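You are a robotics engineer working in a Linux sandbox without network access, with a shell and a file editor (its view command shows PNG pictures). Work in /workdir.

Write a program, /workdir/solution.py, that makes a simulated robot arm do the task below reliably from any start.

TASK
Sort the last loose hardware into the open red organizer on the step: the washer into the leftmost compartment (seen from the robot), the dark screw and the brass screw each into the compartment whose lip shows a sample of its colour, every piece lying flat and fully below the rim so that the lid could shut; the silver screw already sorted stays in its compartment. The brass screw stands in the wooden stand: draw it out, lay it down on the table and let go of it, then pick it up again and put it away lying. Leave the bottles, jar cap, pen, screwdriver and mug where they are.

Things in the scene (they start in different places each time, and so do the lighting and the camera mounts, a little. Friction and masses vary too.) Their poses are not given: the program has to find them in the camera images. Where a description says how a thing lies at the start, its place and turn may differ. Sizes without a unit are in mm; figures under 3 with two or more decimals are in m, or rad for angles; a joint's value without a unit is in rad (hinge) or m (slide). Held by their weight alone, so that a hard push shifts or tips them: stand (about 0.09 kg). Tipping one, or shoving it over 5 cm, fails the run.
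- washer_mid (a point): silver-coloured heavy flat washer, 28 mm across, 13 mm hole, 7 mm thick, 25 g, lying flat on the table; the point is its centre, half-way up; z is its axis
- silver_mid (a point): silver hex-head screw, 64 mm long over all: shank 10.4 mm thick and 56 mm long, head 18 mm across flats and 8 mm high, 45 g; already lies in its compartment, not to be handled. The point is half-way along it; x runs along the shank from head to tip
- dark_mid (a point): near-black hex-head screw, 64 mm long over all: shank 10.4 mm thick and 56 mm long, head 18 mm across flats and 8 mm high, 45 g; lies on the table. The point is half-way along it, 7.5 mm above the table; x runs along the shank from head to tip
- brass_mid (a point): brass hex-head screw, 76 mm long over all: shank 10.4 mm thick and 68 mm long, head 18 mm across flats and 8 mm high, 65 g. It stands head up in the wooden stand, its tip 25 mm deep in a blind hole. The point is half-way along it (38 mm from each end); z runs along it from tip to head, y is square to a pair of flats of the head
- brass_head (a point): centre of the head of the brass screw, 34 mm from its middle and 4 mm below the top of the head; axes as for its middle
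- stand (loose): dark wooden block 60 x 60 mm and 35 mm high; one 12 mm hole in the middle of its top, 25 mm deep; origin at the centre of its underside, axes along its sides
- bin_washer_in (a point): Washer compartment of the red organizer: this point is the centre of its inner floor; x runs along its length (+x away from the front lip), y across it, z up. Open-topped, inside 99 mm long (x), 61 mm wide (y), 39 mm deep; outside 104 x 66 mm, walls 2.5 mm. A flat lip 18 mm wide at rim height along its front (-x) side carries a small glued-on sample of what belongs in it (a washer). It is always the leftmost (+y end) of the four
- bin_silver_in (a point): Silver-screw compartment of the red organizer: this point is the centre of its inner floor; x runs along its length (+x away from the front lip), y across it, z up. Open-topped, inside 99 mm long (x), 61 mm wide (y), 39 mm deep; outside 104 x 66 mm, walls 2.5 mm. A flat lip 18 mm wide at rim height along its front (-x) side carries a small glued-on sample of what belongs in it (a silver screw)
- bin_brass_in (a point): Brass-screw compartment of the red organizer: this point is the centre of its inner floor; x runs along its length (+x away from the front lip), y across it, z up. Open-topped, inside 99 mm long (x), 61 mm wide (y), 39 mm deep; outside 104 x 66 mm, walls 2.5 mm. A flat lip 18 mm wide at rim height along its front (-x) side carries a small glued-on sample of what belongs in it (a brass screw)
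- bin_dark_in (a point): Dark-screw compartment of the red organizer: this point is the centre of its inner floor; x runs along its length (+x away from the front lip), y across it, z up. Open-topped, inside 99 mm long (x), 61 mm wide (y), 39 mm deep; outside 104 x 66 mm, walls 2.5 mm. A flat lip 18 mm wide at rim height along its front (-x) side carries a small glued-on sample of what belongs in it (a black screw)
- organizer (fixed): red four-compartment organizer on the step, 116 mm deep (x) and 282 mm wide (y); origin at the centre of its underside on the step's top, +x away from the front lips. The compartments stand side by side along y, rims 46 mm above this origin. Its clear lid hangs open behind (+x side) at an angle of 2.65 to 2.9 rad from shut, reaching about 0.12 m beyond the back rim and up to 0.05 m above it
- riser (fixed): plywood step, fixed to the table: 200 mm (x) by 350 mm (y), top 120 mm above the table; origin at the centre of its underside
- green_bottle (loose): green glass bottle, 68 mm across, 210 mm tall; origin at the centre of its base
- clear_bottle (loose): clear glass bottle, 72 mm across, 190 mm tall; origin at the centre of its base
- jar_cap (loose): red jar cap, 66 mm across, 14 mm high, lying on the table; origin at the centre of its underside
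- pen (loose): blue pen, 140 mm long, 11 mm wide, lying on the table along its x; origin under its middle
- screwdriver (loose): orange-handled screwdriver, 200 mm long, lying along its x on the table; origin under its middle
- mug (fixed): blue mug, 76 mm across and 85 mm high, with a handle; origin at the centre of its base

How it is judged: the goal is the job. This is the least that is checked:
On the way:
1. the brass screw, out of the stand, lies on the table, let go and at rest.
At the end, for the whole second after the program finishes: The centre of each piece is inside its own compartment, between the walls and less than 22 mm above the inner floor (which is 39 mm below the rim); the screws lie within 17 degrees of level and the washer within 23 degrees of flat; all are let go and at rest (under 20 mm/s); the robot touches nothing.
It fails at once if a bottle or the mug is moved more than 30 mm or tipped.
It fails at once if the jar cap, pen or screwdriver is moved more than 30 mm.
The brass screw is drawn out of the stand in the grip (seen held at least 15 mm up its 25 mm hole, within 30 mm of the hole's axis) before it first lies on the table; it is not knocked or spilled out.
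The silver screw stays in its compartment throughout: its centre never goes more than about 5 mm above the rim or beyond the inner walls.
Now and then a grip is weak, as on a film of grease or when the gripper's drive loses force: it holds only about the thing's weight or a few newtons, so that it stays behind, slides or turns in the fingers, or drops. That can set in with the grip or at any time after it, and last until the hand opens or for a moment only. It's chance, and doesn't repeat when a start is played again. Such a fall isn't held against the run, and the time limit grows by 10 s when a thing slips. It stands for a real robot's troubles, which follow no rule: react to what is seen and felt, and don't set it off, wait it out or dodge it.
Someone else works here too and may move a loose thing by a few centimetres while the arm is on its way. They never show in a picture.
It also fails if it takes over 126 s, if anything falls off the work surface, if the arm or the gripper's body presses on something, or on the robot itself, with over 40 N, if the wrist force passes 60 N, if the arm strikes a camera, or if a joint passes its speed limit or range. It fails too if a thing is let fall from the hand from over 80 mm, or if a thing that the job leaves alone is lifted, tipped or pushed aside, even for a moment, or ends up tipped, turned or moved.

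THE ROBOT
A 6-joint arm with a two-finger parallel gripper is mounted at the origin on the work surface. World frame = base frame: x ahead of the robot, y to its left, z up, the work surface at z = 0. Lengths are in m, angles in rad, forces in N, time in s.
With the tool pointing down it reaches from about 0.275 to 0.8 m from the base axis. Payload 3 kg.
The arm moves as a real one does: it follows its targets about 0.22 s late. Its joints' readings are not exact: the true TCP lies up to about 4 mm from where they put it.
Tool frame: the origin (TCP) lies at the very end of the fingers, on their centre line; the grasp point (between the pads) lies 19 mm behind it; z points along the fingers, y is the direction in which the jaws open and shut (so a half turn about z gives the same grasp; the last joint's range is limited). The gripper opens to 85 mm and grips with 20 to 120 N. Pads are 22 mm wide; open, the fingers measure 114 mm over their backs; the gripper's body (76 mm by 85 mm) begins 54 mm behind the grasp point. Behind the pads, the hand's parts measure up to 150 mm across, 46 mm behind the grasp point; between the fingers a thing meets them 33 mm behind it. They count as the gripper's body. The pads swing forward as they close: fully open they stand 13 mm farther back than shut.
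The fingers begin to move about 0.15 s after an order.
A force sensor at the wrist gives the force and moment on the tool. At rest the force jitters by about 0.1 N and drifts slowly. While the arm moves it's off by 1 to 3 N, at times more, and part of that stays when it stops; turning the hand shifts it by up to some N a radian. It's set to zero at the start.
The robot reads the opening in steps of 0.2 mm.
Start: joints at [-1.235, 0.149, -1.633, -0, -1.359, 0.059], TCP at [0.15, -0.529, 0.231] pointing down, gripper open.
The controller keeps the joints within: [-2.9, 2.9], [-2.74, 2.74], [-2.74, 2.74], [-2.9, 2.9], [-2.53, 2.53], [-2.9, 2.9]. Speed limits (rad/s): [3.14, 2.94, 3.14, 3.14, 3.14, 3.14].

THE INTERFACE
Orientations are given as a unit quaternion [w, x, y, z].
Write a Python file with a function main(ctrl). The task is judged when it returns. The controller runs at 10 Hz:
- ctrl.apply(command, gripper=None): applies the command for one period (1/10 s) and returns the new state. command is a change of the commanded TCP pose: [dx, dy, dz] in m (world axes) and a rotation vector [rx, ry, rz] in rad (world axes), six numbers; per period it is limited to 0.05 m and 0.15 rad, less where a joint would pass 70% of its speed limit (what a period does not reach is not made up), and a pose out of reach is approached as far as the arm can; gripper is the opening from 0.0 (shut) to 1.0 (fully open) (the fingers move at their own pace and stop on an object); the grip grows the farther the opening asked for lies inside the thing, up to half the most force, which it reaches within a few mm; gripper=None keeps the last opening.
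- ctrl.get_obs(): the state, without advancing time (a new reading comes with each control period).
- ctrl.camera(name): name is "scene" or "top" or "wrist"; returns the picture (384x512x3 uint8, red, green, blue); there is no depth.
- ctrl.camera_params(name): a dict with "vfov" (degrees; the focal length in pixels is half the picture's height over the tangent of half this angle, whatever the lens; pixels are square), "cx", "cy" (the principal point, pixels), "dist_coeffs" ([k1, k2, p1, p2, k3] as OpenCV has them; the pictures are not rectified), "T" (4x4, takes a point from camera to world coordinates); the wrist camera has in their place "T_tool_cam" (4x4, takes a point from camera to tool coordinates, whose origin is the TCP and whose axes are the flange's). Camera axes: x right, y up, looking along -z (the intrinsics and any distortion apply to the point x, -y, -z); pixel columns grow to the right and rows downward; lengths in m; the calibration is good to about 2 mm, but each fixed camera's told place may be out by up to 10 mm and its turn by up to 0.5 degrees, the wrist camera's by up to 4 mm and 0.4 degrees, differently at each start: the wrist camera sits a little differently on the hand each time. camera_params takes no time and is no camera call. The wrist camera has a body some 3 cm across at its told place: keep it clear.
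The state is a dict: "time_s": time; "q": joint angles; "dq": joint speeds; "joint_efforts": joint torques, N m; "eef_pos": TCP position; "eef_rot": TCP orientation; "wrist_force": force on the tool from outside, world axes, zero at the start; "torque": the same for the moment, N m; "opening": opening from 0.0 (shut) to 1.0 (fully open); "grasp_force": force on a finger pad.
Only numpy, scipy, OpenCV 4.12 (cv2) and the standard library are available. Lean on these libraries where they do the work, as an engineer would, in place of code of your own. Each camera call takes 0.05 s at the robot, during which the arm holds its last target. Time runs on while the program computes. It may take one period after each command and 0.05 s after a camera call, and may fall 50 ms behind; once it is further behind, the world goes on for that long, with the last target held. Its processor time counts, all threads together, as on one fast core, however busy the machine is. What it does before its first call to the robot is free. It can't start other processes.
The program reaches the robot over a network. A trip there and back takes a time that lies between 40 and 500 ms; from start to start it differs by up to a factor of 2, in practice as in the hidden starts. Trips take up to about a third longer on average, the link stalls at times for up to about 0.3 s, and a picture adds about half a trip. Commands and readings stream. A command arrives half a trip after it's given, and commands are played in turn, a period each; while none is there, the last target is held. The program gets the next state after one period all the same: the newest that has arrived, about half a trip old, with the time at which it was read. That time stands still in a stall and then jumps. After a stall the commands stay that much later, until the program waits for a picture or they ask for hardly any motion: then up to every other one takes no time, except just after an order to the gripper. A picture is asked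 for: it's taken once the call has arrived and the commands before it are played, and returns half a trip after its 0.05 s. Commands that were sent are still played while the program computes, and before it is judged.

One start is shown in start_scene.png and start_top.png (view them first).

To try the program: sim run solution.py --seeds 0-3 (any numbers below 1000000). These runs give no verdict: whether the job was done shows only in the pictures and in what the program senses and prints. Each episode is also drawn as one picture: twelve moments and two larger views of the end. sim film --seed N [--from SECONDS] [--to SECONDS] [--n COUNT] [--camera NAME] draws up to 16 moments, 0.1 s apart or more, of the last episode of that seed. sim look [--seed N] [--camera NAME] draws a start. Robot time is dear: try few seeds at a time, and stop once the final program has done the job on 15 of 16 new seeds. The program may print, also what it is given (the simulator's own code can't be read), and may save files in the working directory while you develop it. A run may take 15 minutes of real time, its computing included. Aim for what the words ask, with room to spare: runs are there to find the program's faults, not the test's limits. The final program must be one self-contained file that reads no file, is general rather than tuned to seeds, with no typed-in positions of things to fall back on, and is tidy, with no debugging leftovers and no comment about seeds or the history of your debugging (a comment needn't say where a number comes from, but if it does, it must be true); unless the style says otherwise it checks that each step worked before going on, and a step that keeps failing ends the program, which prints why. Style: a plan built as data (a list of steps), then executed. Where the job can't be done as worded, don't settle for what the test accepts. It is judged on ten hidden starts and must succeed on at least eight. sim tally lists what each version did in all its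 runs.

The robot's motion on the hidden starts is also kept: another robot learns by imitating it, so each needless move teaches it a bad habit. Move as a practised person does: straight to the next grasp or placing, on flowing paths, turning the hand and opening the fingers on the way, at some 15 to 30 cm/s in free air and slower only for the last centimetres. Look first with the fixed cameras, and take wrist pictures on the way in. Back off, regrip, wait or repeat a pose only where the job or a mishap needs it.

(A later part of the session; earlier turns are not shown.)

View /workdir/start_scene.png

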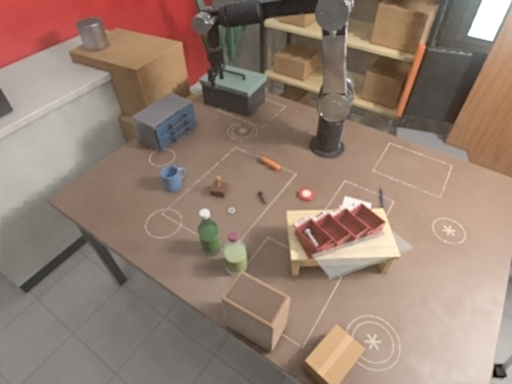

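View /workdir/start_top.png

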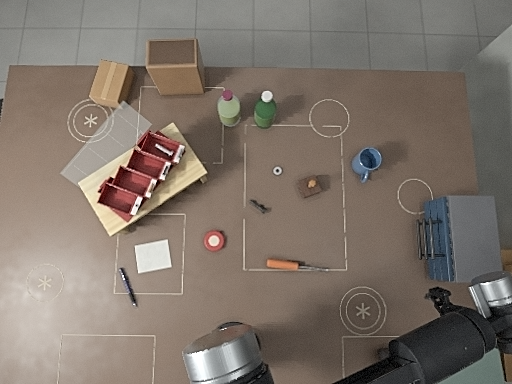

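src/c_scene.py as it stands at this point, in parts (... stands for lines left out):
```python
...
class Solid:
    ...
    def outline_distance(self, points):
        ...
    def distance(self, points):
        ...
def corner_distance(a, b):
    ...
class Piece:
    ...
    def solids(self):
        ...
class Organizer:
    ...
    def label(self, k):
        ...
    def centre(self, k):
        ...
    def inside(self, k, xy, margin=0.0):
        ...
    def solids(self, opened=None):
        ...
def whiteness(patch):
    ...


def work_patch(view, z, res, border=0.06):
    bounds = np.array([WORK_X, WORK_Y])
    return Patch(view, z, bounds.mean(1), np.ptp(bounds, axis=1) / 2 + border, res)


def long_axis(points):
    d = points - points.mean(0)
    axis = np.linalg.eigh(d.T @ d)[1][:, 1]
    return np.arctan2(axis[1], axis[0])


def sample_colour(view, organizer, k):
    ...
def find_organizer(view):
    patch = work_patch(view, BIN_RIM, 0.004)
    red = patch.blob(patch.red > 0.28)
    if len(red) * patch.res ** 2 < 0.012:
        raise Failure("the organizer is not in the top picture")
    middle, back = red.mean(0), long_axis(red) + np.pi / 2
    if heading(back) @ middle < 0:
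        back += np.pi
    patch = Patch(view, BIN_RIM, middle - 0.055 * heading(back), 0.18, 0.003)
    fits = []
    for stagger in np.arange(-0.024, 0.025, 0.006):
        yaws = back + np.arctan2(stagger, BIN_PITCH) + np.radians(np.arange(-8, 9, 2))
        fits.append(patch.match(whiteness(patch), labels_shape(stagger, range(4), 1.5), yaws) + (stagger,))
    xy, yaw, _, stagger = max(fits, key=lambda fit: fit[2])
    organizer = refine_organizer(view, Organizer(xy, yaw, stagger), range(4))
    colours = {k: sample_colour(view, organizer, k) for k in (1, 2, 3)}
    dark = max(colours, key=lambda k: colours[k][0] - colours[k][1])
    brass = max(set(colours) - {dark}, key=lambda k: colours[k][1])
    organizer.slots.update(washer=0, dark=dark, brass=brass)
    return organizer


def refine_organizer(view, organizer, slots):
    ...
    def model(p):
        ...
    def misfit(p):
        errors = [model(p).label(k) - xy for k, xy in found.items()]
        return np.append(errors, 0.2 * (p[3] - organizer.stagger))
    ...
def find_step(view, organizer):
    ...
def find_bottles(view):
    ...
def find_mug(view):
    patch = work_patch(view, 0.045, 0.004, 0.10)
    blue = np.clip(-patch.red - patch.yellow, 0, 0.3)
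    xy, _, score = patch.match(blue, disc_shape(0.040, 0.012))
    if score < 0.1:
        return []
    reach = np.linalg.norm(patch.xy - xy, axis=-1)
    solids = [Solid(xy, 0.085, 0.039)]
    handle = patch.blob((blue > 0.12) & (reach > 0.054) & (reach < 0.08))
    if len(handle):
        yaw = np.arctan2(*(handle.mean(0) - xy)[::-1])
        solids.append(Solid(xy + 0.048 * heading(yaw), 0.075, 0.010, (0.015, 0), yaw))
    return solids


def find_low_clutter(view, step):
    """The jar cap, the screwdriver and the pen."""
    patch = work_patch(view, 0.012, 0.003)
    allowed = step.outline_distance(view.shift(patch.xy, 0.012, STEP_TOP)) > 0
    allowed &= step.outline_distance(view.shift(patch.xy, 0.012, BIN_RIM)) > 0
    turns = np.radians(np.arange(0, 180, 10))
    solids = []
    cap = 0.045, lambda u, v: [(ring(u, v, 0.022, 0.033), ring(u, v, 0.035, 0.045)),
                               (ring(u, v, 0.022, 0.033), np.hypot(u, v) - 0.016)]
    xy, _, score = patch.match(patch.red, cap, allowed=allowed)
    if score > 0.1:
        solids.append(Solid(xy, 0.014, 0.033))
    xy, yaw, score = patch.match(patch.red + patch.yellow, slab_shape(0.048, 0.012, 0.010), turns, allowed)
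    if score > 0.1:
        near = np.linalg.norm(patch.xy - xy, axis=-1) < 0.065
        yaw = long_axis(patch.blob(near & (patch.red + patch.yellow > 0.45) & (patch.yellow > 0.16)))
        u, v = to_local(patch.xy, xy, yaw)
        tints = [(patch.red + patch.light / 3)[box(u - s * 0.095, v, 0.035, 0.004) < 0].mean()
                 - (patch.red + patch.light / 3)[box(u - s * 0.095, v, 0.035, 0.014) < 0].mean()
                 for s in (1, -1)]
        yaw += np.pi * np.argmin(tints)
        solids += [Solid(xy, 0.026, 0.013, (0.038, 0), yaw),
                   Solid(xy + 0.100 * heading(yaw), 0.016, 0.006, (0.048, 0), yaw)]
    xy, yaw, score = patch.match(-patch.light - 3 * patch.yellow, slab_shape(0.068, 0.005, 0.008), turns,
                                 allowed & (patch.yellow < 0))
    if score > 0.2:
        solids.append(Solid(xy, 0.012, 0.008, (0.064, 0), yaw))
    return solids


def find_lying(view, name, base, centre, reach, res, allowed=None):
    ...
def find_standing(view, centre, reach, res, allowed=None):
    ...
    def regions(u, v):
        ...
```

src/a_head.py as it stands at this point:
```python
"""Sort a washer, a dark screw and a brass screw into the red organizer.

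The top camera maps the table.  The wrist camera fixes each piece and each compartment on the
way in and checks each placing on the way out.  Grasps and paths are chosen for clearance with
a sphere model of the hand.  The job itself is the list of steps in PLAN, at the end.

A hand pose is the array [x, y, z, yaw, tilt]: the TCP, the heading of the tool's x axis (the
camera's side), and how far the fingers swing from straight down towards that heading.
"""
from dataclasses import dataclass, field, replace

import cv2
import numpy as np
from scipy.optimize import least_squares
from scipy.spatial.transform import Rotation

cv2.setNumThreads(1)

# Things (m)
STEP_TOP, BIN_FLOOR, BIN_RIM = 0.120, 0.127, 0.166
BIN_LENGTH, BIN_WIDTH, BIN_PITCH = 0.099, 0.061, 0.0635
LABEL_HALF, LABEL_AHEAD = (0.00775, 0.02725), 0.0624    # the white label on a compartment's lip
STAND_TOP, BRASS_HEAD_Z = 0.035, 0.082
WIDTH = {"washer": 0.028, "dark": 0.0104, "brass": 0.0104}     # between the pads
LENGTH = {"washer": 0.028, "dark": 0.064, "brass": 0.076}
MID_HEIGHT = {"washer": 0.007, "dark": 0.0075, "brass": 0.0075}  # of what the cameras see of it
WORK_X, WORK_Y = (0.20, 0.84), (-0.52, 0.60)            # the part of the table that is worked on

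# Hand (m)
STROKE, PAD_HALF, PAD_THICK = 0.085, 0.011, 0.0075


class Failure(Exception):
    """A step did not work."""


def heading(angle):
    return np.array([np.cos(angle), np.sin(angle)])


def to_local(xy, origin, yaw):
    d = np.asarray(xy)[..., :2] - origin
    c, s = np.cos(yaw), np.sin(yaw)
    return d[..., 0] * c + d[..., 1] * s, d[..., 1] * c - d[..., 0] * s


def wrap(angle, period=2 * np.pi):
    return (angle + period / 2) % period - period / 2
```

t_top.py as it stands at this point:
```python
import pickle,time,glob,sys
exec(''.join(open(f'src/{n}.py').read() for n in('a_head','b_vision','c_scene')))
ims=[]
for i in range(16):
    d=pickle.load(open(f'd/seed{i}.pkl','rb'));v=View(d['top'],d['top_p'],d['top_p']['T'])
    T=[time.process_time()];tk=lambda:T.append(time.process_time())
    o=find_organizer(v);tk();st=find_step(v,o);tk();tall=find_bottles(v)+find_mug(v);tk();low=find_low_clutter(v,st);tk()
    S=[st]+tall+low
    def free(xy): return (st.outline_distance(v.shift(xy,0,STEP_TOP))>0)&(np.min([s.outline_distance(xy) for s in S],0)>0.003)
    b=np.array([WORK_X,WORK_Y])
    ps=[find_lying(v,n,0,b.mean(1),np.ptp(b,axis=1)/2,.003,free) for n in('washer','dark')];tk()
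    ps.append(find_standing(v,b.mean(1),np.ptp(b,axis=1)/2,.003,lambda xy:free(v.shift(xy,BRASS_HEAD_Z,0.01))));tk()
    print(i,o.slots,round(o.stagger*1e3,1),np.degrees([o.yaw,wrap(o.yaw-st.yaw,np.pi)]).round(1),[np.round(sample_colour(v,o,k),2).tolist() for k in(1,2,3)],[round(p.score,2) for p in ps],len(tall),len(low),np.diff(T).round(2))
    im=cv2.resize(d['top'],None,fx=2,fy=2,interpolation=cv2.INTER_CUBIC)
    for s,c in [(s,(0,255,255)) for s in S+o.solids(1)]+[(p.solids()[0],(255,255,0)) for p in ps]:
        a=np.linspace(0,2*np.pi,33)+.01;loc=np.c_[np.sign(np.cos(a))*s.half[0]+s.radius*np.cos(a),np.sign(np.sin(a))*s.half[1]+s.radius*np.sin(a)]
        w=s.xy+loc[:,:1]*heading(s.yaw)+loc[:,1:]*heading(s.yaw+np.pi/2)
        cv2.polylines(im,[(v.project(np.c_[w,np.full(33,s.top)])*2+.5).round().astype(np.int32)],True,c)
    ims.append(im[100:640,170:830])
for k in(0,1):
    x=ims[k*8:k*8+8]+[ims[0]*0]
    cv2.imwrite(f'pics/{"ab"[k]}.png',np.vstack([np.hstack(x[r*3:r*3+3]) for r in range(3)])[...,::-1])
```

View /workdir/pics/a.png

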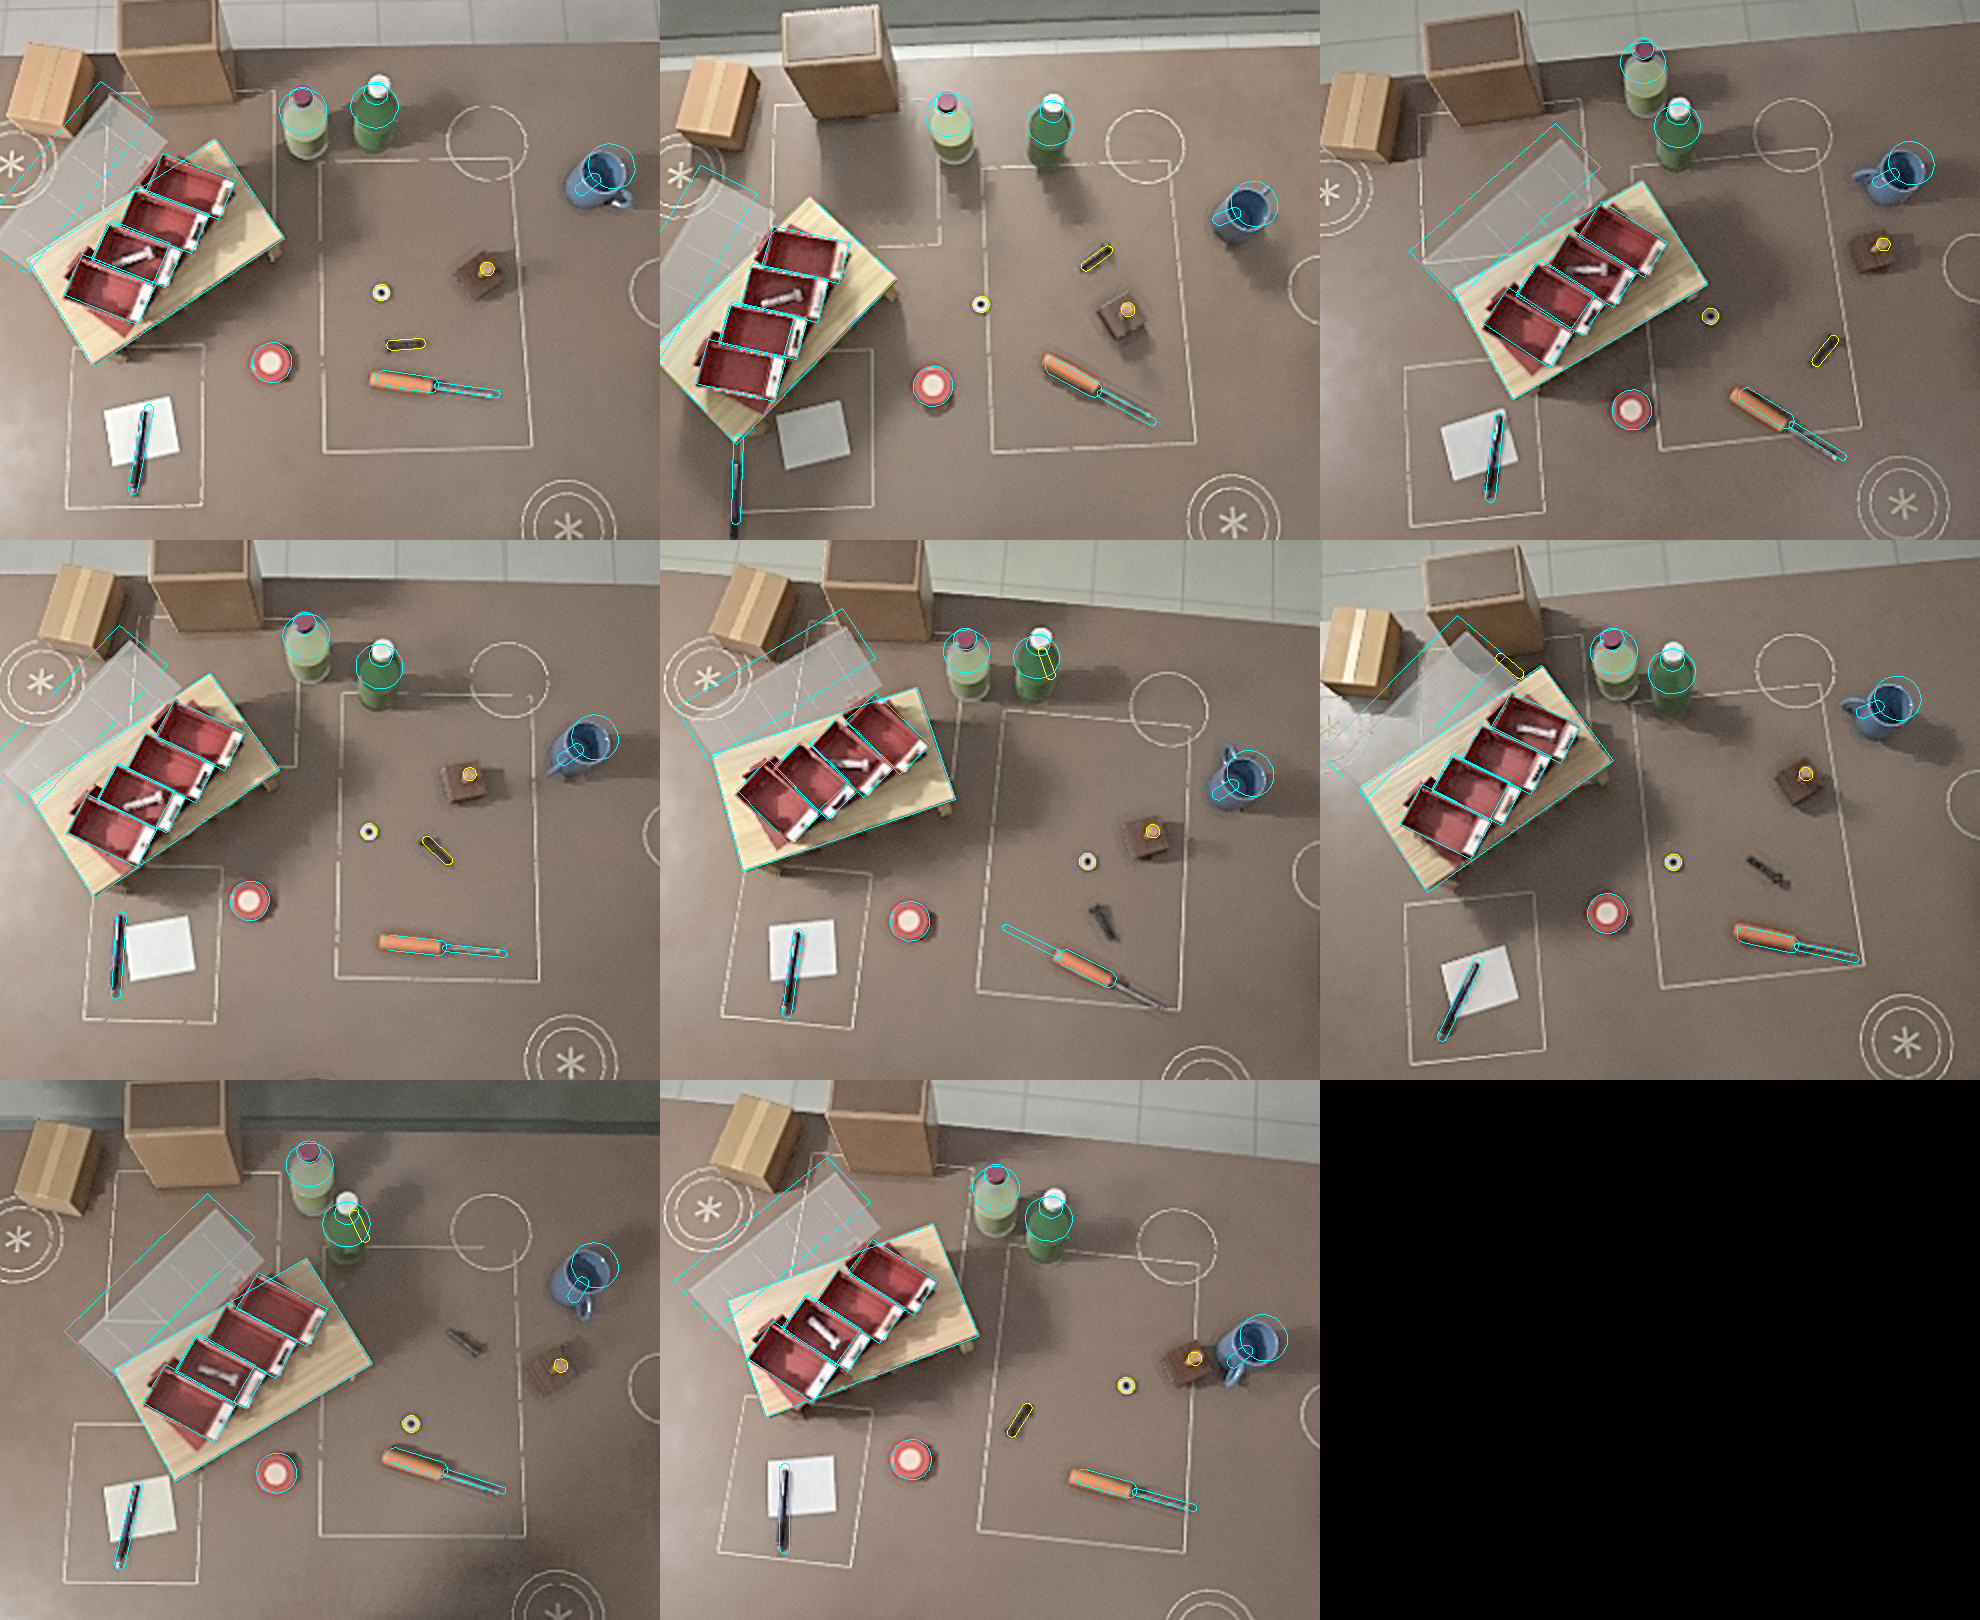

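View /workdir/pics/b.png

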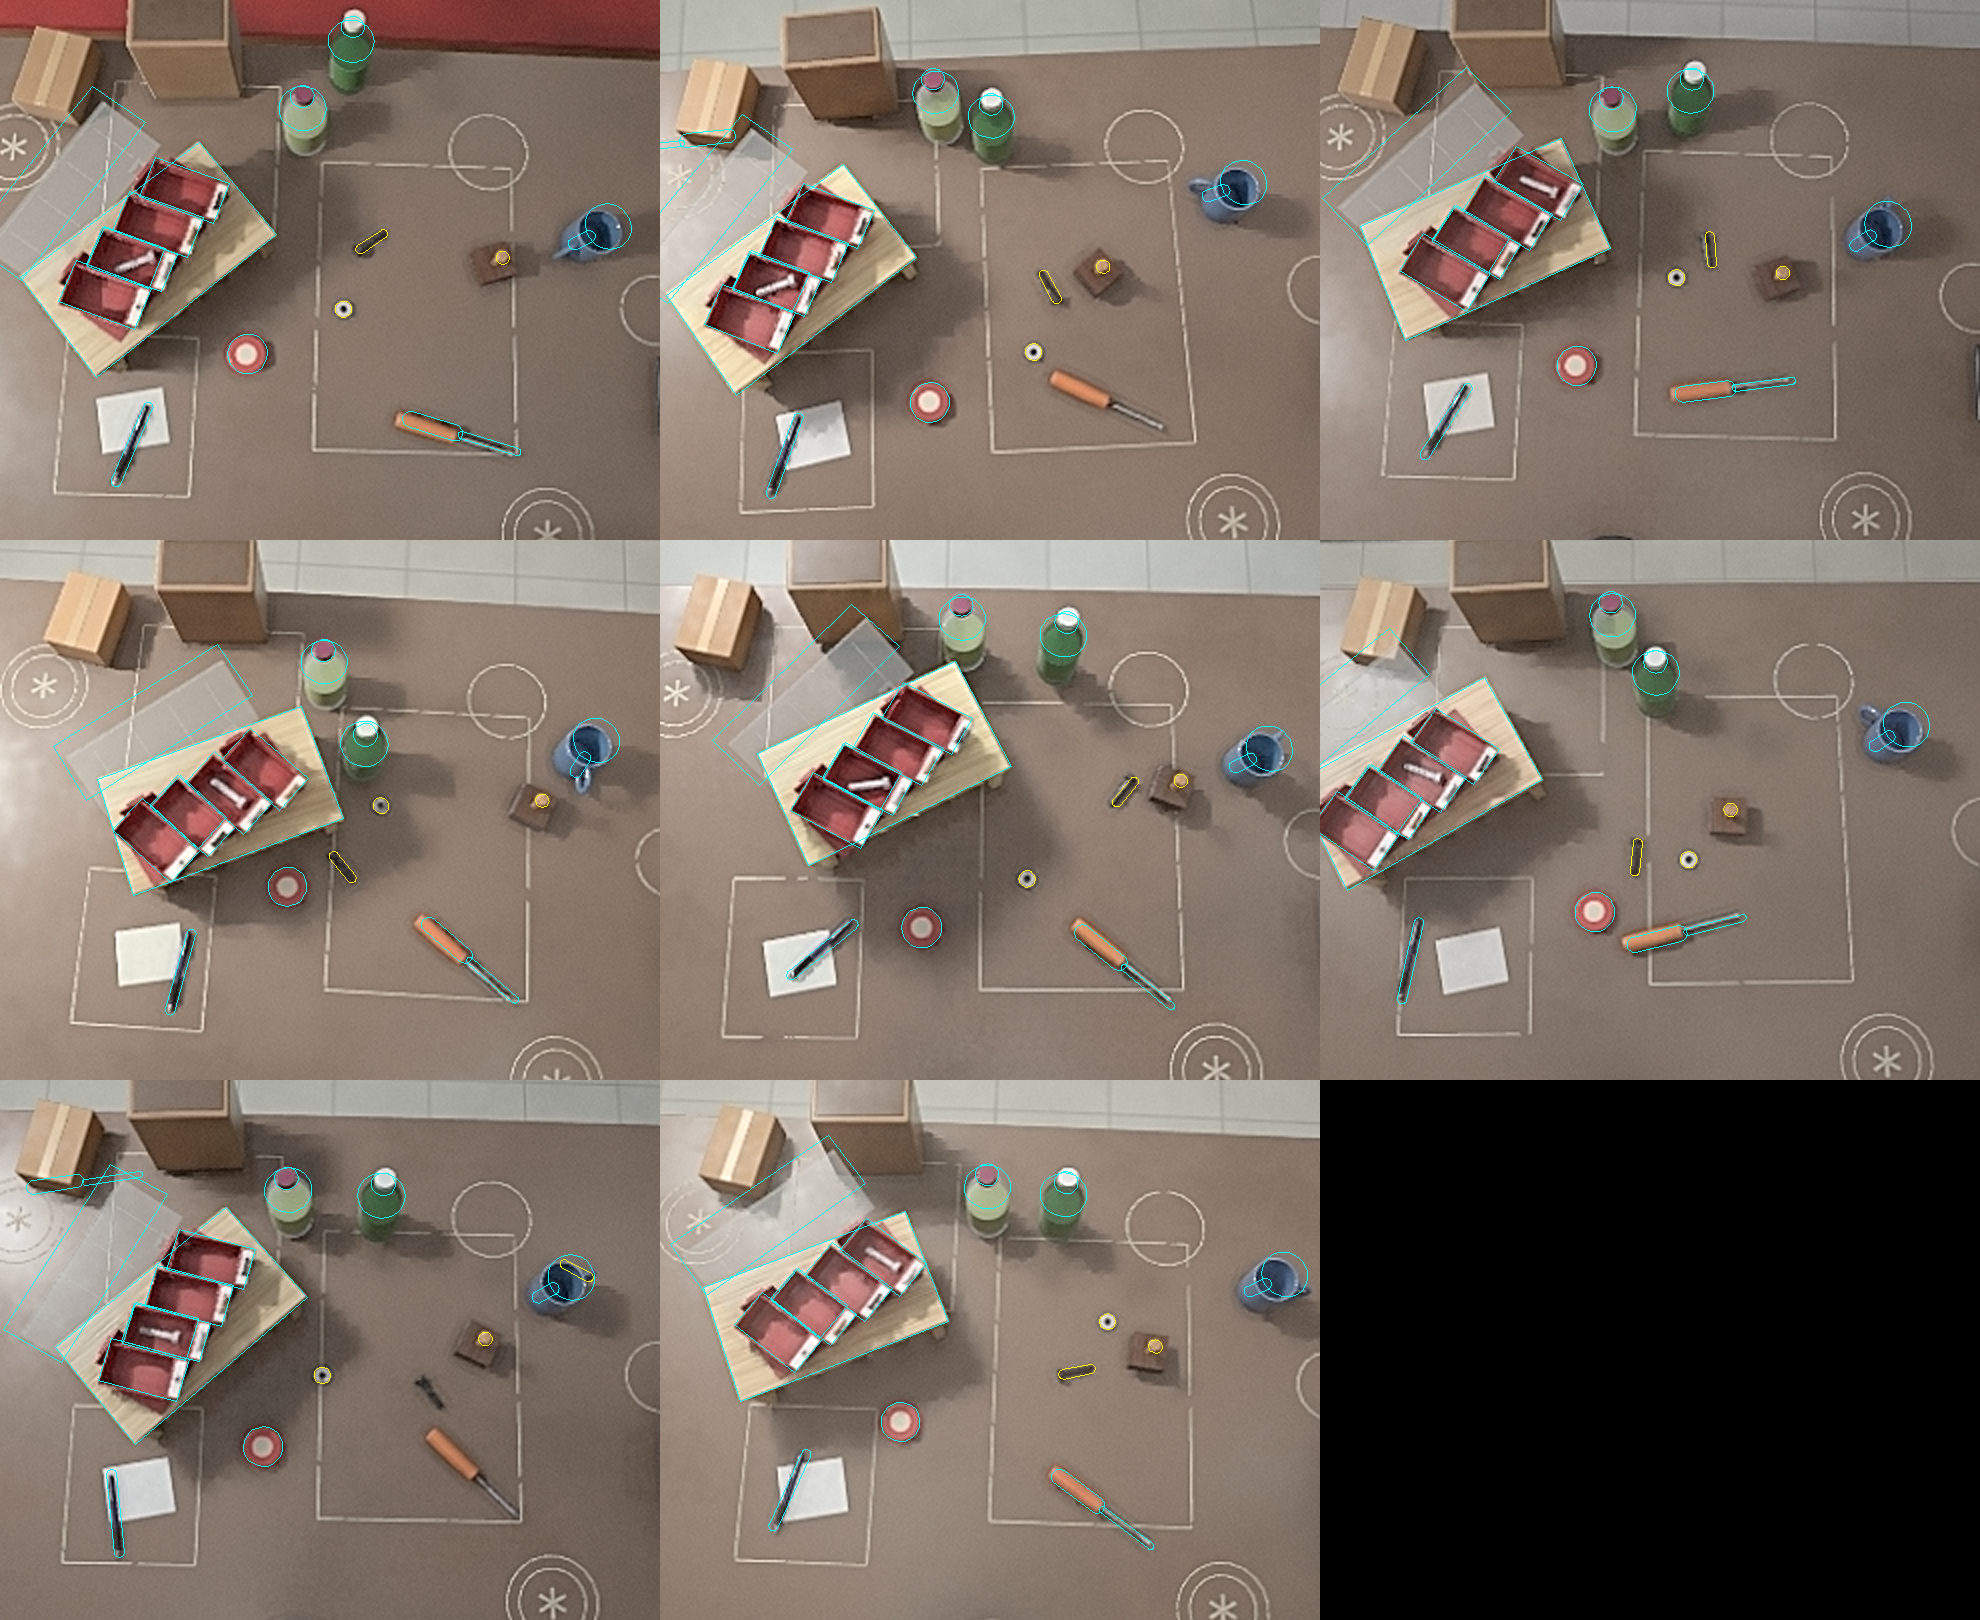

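```bash
cd /workdir; python3 - <<'E'
s=open('src/c_scene.py').read()
s=s.replace('''    patch = Patch(view, BIN_RIM, middle - 0.055 * heading(back), 0.18, 0.003)
    fits = []
    for stagger in np.arange(-0.024, 0.025, 0.006):
        yaws = back + np.arctan2(stagger, BIN_PITCH) + np.radians(np.arange(-8, 9, 2))
        fits.append(patch.match(whiteness(patch), labels_shape(stagger, range(4), 1.5), yaws) + (stagger,))
''','''    fits = []
    for stagger in (-BIN_STAGGER, 0.0, BIN_STAGGER):
        yaw = back + np.arctan2(stagger, BIN_PITCH)
        patch = Patch(view, BIN_RIM, middle - LABEL_AHEAD * heading(yaw), 0.165, 0.003)
        fits.append(patch.match(whiteness(patch), labels_shape(stagger, range(4), 1.5),
                                yaw + np.radians(np.arange(-8, 9, 2))) + (stagger,))
''')
s=s.replace("0.2 * (p[3] - organizer.stagger)","2 * (p[3] - organizer.stagger)")
s=s.replace('''    patch = work_patch(view, 0.045, 0.004, 0.10)
    blue = np.clip(-patch.red - patch.yellow, 0, 0.3)
    xy, _, score = patch.match(blue, disc_shape(0.040, 0.012))
    if score < 0.1:
        return []
    reach = np.linalg.norm(patch.xy - xy, axis=-1)
    solids = [Solid(xy, 0.085, 0.039)]
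    handle = patch.blob((blue > 0.12) & (reach > 0.054) & (reach < 0.08))
    if len(handle):
''','''    foot, patch, rim = (work_patch(view, z, 0.004, 0.10) for z in (0.0, 0.045, 0.085))
    xy, _, score = patch.match(np.mean([p.red + p.yellow < -0.08 for p in (foot, rim)], 0),
                               disc_shape(0.038, 0.012))
    if score < 0.3:
        return []
    solids = [Solid(xy, 0.085, 0.039)]
    handle = patch.blob((patch.red + patch.yellow < -0.05) & (np.linalg.norm(patch.xy - xy, axis=-1) < 0.08)
                        & ~hidden(view, patch.xy, 0.045, solids, 0.005))
    if len(handle) > 2:
''')
s=s.replace('''def find_low_clutter(view, step):
    """The jar cap, the screwdriver and the pen."""
    patch = work_patch(view, 0.012, 0.003)
    allowed = step.outline_distance(view.shift(patch.xy, 0.012, STEP_TOP)) > 0
    allowed &= step.outline_distance(view.shift(patch.xy, 0.012, BIN_RIM)) > 0
''','''def find_low_clutter(view, tall):
    """The jar cap, the screwdriver and the pen."""
    patch = work_patch(view, 0.012, 0.003)
    allowed = in_reach(patch.xy) & ~hidden(view, patch.xy, 0.012, tall)
''')
s=s.replace('''def long_axis(''','''def in_reach(xy):
    return np.linalg.norm(xy, axis=-1) < 0.79


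def hidden(view, xy, z, solids, margin=0.0):
    """Which points at height z lie in, or are seen behind, one of the solids."""
    mask = np.zeros(xy.shape[:-1], bool)
    for solid in solids:
        rise = np.linalg.norm(view.shift(solid.xy, 0.0, solid.top) - solid.xy)
        extent = np.hypot(*solid.half) + solid.radius + margin + 1.5 * rise
        near = (abs(xy[..., 0] - solid.xy[0]) < extent) & (abs(xy[..., 1] - solid.xy[1]) < extent)
        points = xy[near]
        mask[near] |= np.any([solid.outline_distance(view.shift(points, z, level)) < margin
                              for level in np.linspace(0, solid.top, 2 + int(solid.top / 0.05))], 0)
    return mask


def long_axis(''')
s=s.replace('''        u, v = to_local(patch.xy, xy, yaw)
        tints = [(patch.red + patch.light / 3)[box(u - s * 0.095, v, 0.035, 0.004) < 0].mean()
                 - (patch.red + patch.light / 3)[box(u - s * 0.095, v, 0.035, 0.014) < 0].mean()
                 for s in (1, -1)]
        yaw += np.pi * np.argmin(tints)
''','''        u, v = to_local(patch.xy, xy, yaw)
        grey = [np.percentile(np.append(patch.red[box(u - s * 0.095, v, 0.035, 0.010) < 0], 1), 20)
                for s in (1, -1)]
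        yaw += np.pi * np.argmin(grey)      # towards the steel blade
''')
s=s.replace('''        yaw = long_axis(patch.blob(near & (patch.red + patch.yellow > 0.45) & (patch.yellow > 0.16)))
''','''        handle = patch.blob(near & (patch.red + patch.yellow > 0.45) & (patch.yellow > 0.16))
        if len(handle) > 100:
            xy, yaw = handle.mean(0), long_axis(handle)
''')
open('src/c_scene.py','w').write(s)
s=open('src/a_head.py').read()
s=s.replace("BIN_LENGTH, BIN_WIDTH, BIN_PITCH = 0.099, 0.061, 0.0635","BIN_LENGTH, BIN_WIDTH, BIN_PITCH, BIN_STAGGER = 0.099, 0.061, 0.0635, 0.0187")
open('src/a_head.py','w').write(s)
s=open('t_top.py').read()
s=s.replace("find_low_clutter(v,st)","find_low_clutter(v,[st]+tall+o.solids())")
s=s.replace("(st.outline_distance(v.shift(xy,0,STEP_TOP))>0)&(np.min([s.outline_distance(xy) for s in S],0)>0.003)","in_reach(xy)&~hidden(v,xy,0.007,S+o.solids(),.004)")
s=s.replace("    print(i,","    p2=[find_lying(v,p.name,0,b.mean(1),np.ptp(b,axis=1)/2,.003,lambda xy:free(xy)&(np.linalg.norm(xy-p.xy,axis=-1)>.05)) for p in ps[:2]]+[find_standing(v,b.mean(1),np.ptp(b,axis=1)/2,.003,lambda xy:free(v.shift(xy,BRASS_HEAD_Z,0.01))&(np.linalg.norm(xy-ps[2].xy,axis=-1)>.05))]\n    print(i,[round(p.score,2) for p in p2],")
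s=s.replace("np.round(sample_colour(v,o,k),2).tolist()","np.round(np.array(sample_colour(v,o,k),float),2).tolist()")
open('t_top.py','w').write(s)
E
python3 t_top.py
```

View /workdir/pics/a.png

View /workdir/pics/b.png

```text
0 [0.12, 0.21, 0.08] {'washer': 0, 'dark': 2, 'brass': 3} 18.5 [429.5  36.5] [[0.22, 0.01], [0.94, 0.03], [0.36, 0.1]] [0.7, 0.43, 0.15] 6 4 [0.16 0.13 0.18 0.32 0.49 0.11]
1 [0.16, 0.22, 0.03] {'washer': 0, 'dark': 1, 'brass': 3} 18.5 [437.6  32.6] [[0.96, 0.08], [0.15, 0.03], [0.3, 0.12]] [0.6, 0.54, 0.2] 5 4 [0.1  0.09 0.14 0.29 0.71 0.16]
2 [0.11, 0.33, 0.06] {'washer': 0, 'dark': 1, 'brass': 3} 18.4 [414.3  29.3] [[0.8, 0.01], [0.14, -0.0], [0.33, 0.09]] [0.62, 0.39, 0.16] 6 4 [0.15 0.13 0.19 0.28 0.52 0.15]
3 [0.12, 0.2, 0.09] {'washer': 0, 'dark': 2, 'brass': 3} 18.6 [427.  30.] [[0.29, 0.02], [0.95, 0.06], [0.38, 0.11]] [0.68, 0.44, 0.17] 6 4 [0.15 0.14 0.18 0.31 0.67 0.16]
4 [0.12, 0.21, 0.07] {'washer': 0, 'dark': 1, 'brass': 3} 18.3 [414.9  30.9] [[1.12, 0.04], [0.23, 0.01], [0.45, 0.11]] [0.67, 0.43, 0.18] 6 4 [0.1  0.08 0.13 0.24 0.49 0.13]
5 [0.19, 0.31, 0.09] {'washer': 0, 'dark': 2, 'brass': 1} 18.5 [418.6  29.6] [[0.47, 0.09], [0.75, 0.02], [0.17, 0.0]] [0.71, 0.37, 0.16] 6 4 [0.11 0.1  0.13 0.23 0.41 0.09]
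6 [0.12, 0.23, 0.08] {'washer': 0, 'dark': 2, 'brass': 3} 18.5 [423.8  31.8] [[0.15, 0.01], [0.76, 0.03], [0.34, 0.1]] [0.63, 0.26, 0.19] 6 4 [0.09 0.08 0.12 0.19 0.38 0.1 ]
7 [0.24, 0.27, 0.09] {'washer': 0, 'dark': 3, 'brass': 2} 18.4 [425.  36.] [[0.25, -0.01], [0.43, 0.09], [0.97, 0.01]] [0.71, 0.48, 0.15] 6 4 [0.16 0.13 0.18 0.3  0.67 0.16]
8 [0.16, 0.27, 0.08] {'washer': 0, 'dark': 3, 'brass': 2} 18.5 [433.2  32.2] [[0.24, 0.02], [0.5, 0.14], [1.01, 0.08]] [0.73, 0.39, 0.16] 6 4 [0.1  0.09 0.13 0.2  0.64 0.15]
9 [0.14, 0.23, 0.07] {'washer': 0, 'dark': 3, 'brass': 2} 18.4 [427.9  32.9] [[0.24, 0.01], [0.41, 0.1], [0.82, 0.03]] [0.71, 0.36, 0.18] 6 4 [0.16 0.08 0.13 0.24 0.42 0.13]
10 [0.09, 0.22, 0.06] {'washer': 0, 'dark': 2, 'brass': 1} 18.5 [422.8  36.8] [[0.52, 0.11], [0.93, 0.02], [0.18, 0.0]] [0.75, 0.31, 0.21] 6 4 [0.1  0.09 0.15 0.32 0.64 0.11]
11 [0.28, 0.29, 0.06] {'washer': 0, 'dark': 1, 'brass': 3} 18.5 [414.1  30.1] [[0.94, 0.08], [0.17, 0.03], [0.36, 0.12]] [0.48, 0.38, 0.17] 6 4 [0.09 0.08 0.12 0.23 0.63 0.17]
12 [0.15, 0.25, 0.08] {'washer': 0, 'dark': 1, 'brass': 2} 18.4 [423.9  36.9] [[0.14, 0.0], [0.14, 0.06], [0.1, 0.01]] [0.66, 0.45, 0.18] 6 4 [0.12 0.1  0.14 0.31 0.58 0.15]
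13 [0.11, 0.22, 0.05] {'washer': 0, 'dark': 3, 'brass': 1} 18.6 [417.7  28.7] [[0.48, 0.08], [0.23, -0.0], [0.69, 0.01]] [0.67, 0.41, 0.18] 6 4 [0.12 0.12 0.17 0.28 0.63 0.17]
14 [0.23, 0.26, 0.11] {'washer': 0, 'dark': 3, 'brass': 2} 18.5 [438.5  35.5] [[0.23, -0.0], [0.35, 0.06], [0.7, 0.01]] [0.7, 0.49, 0.18] 6 4 [0.13 0.11 0.15 0.25 0.62 0.14]
15 [0.12, 0.25, 0.06] {'washer': 0, 'dark': 2, 'brass': 1} 18.5 [416.1  32.1] [[0.43, 0.09], [0.65, 0.02], [0.17, 0.01]] [0.59, 0.41, 0.16] 6 4 [0.16 0.14 0.19 0.21 0.4  0.1 ]
```

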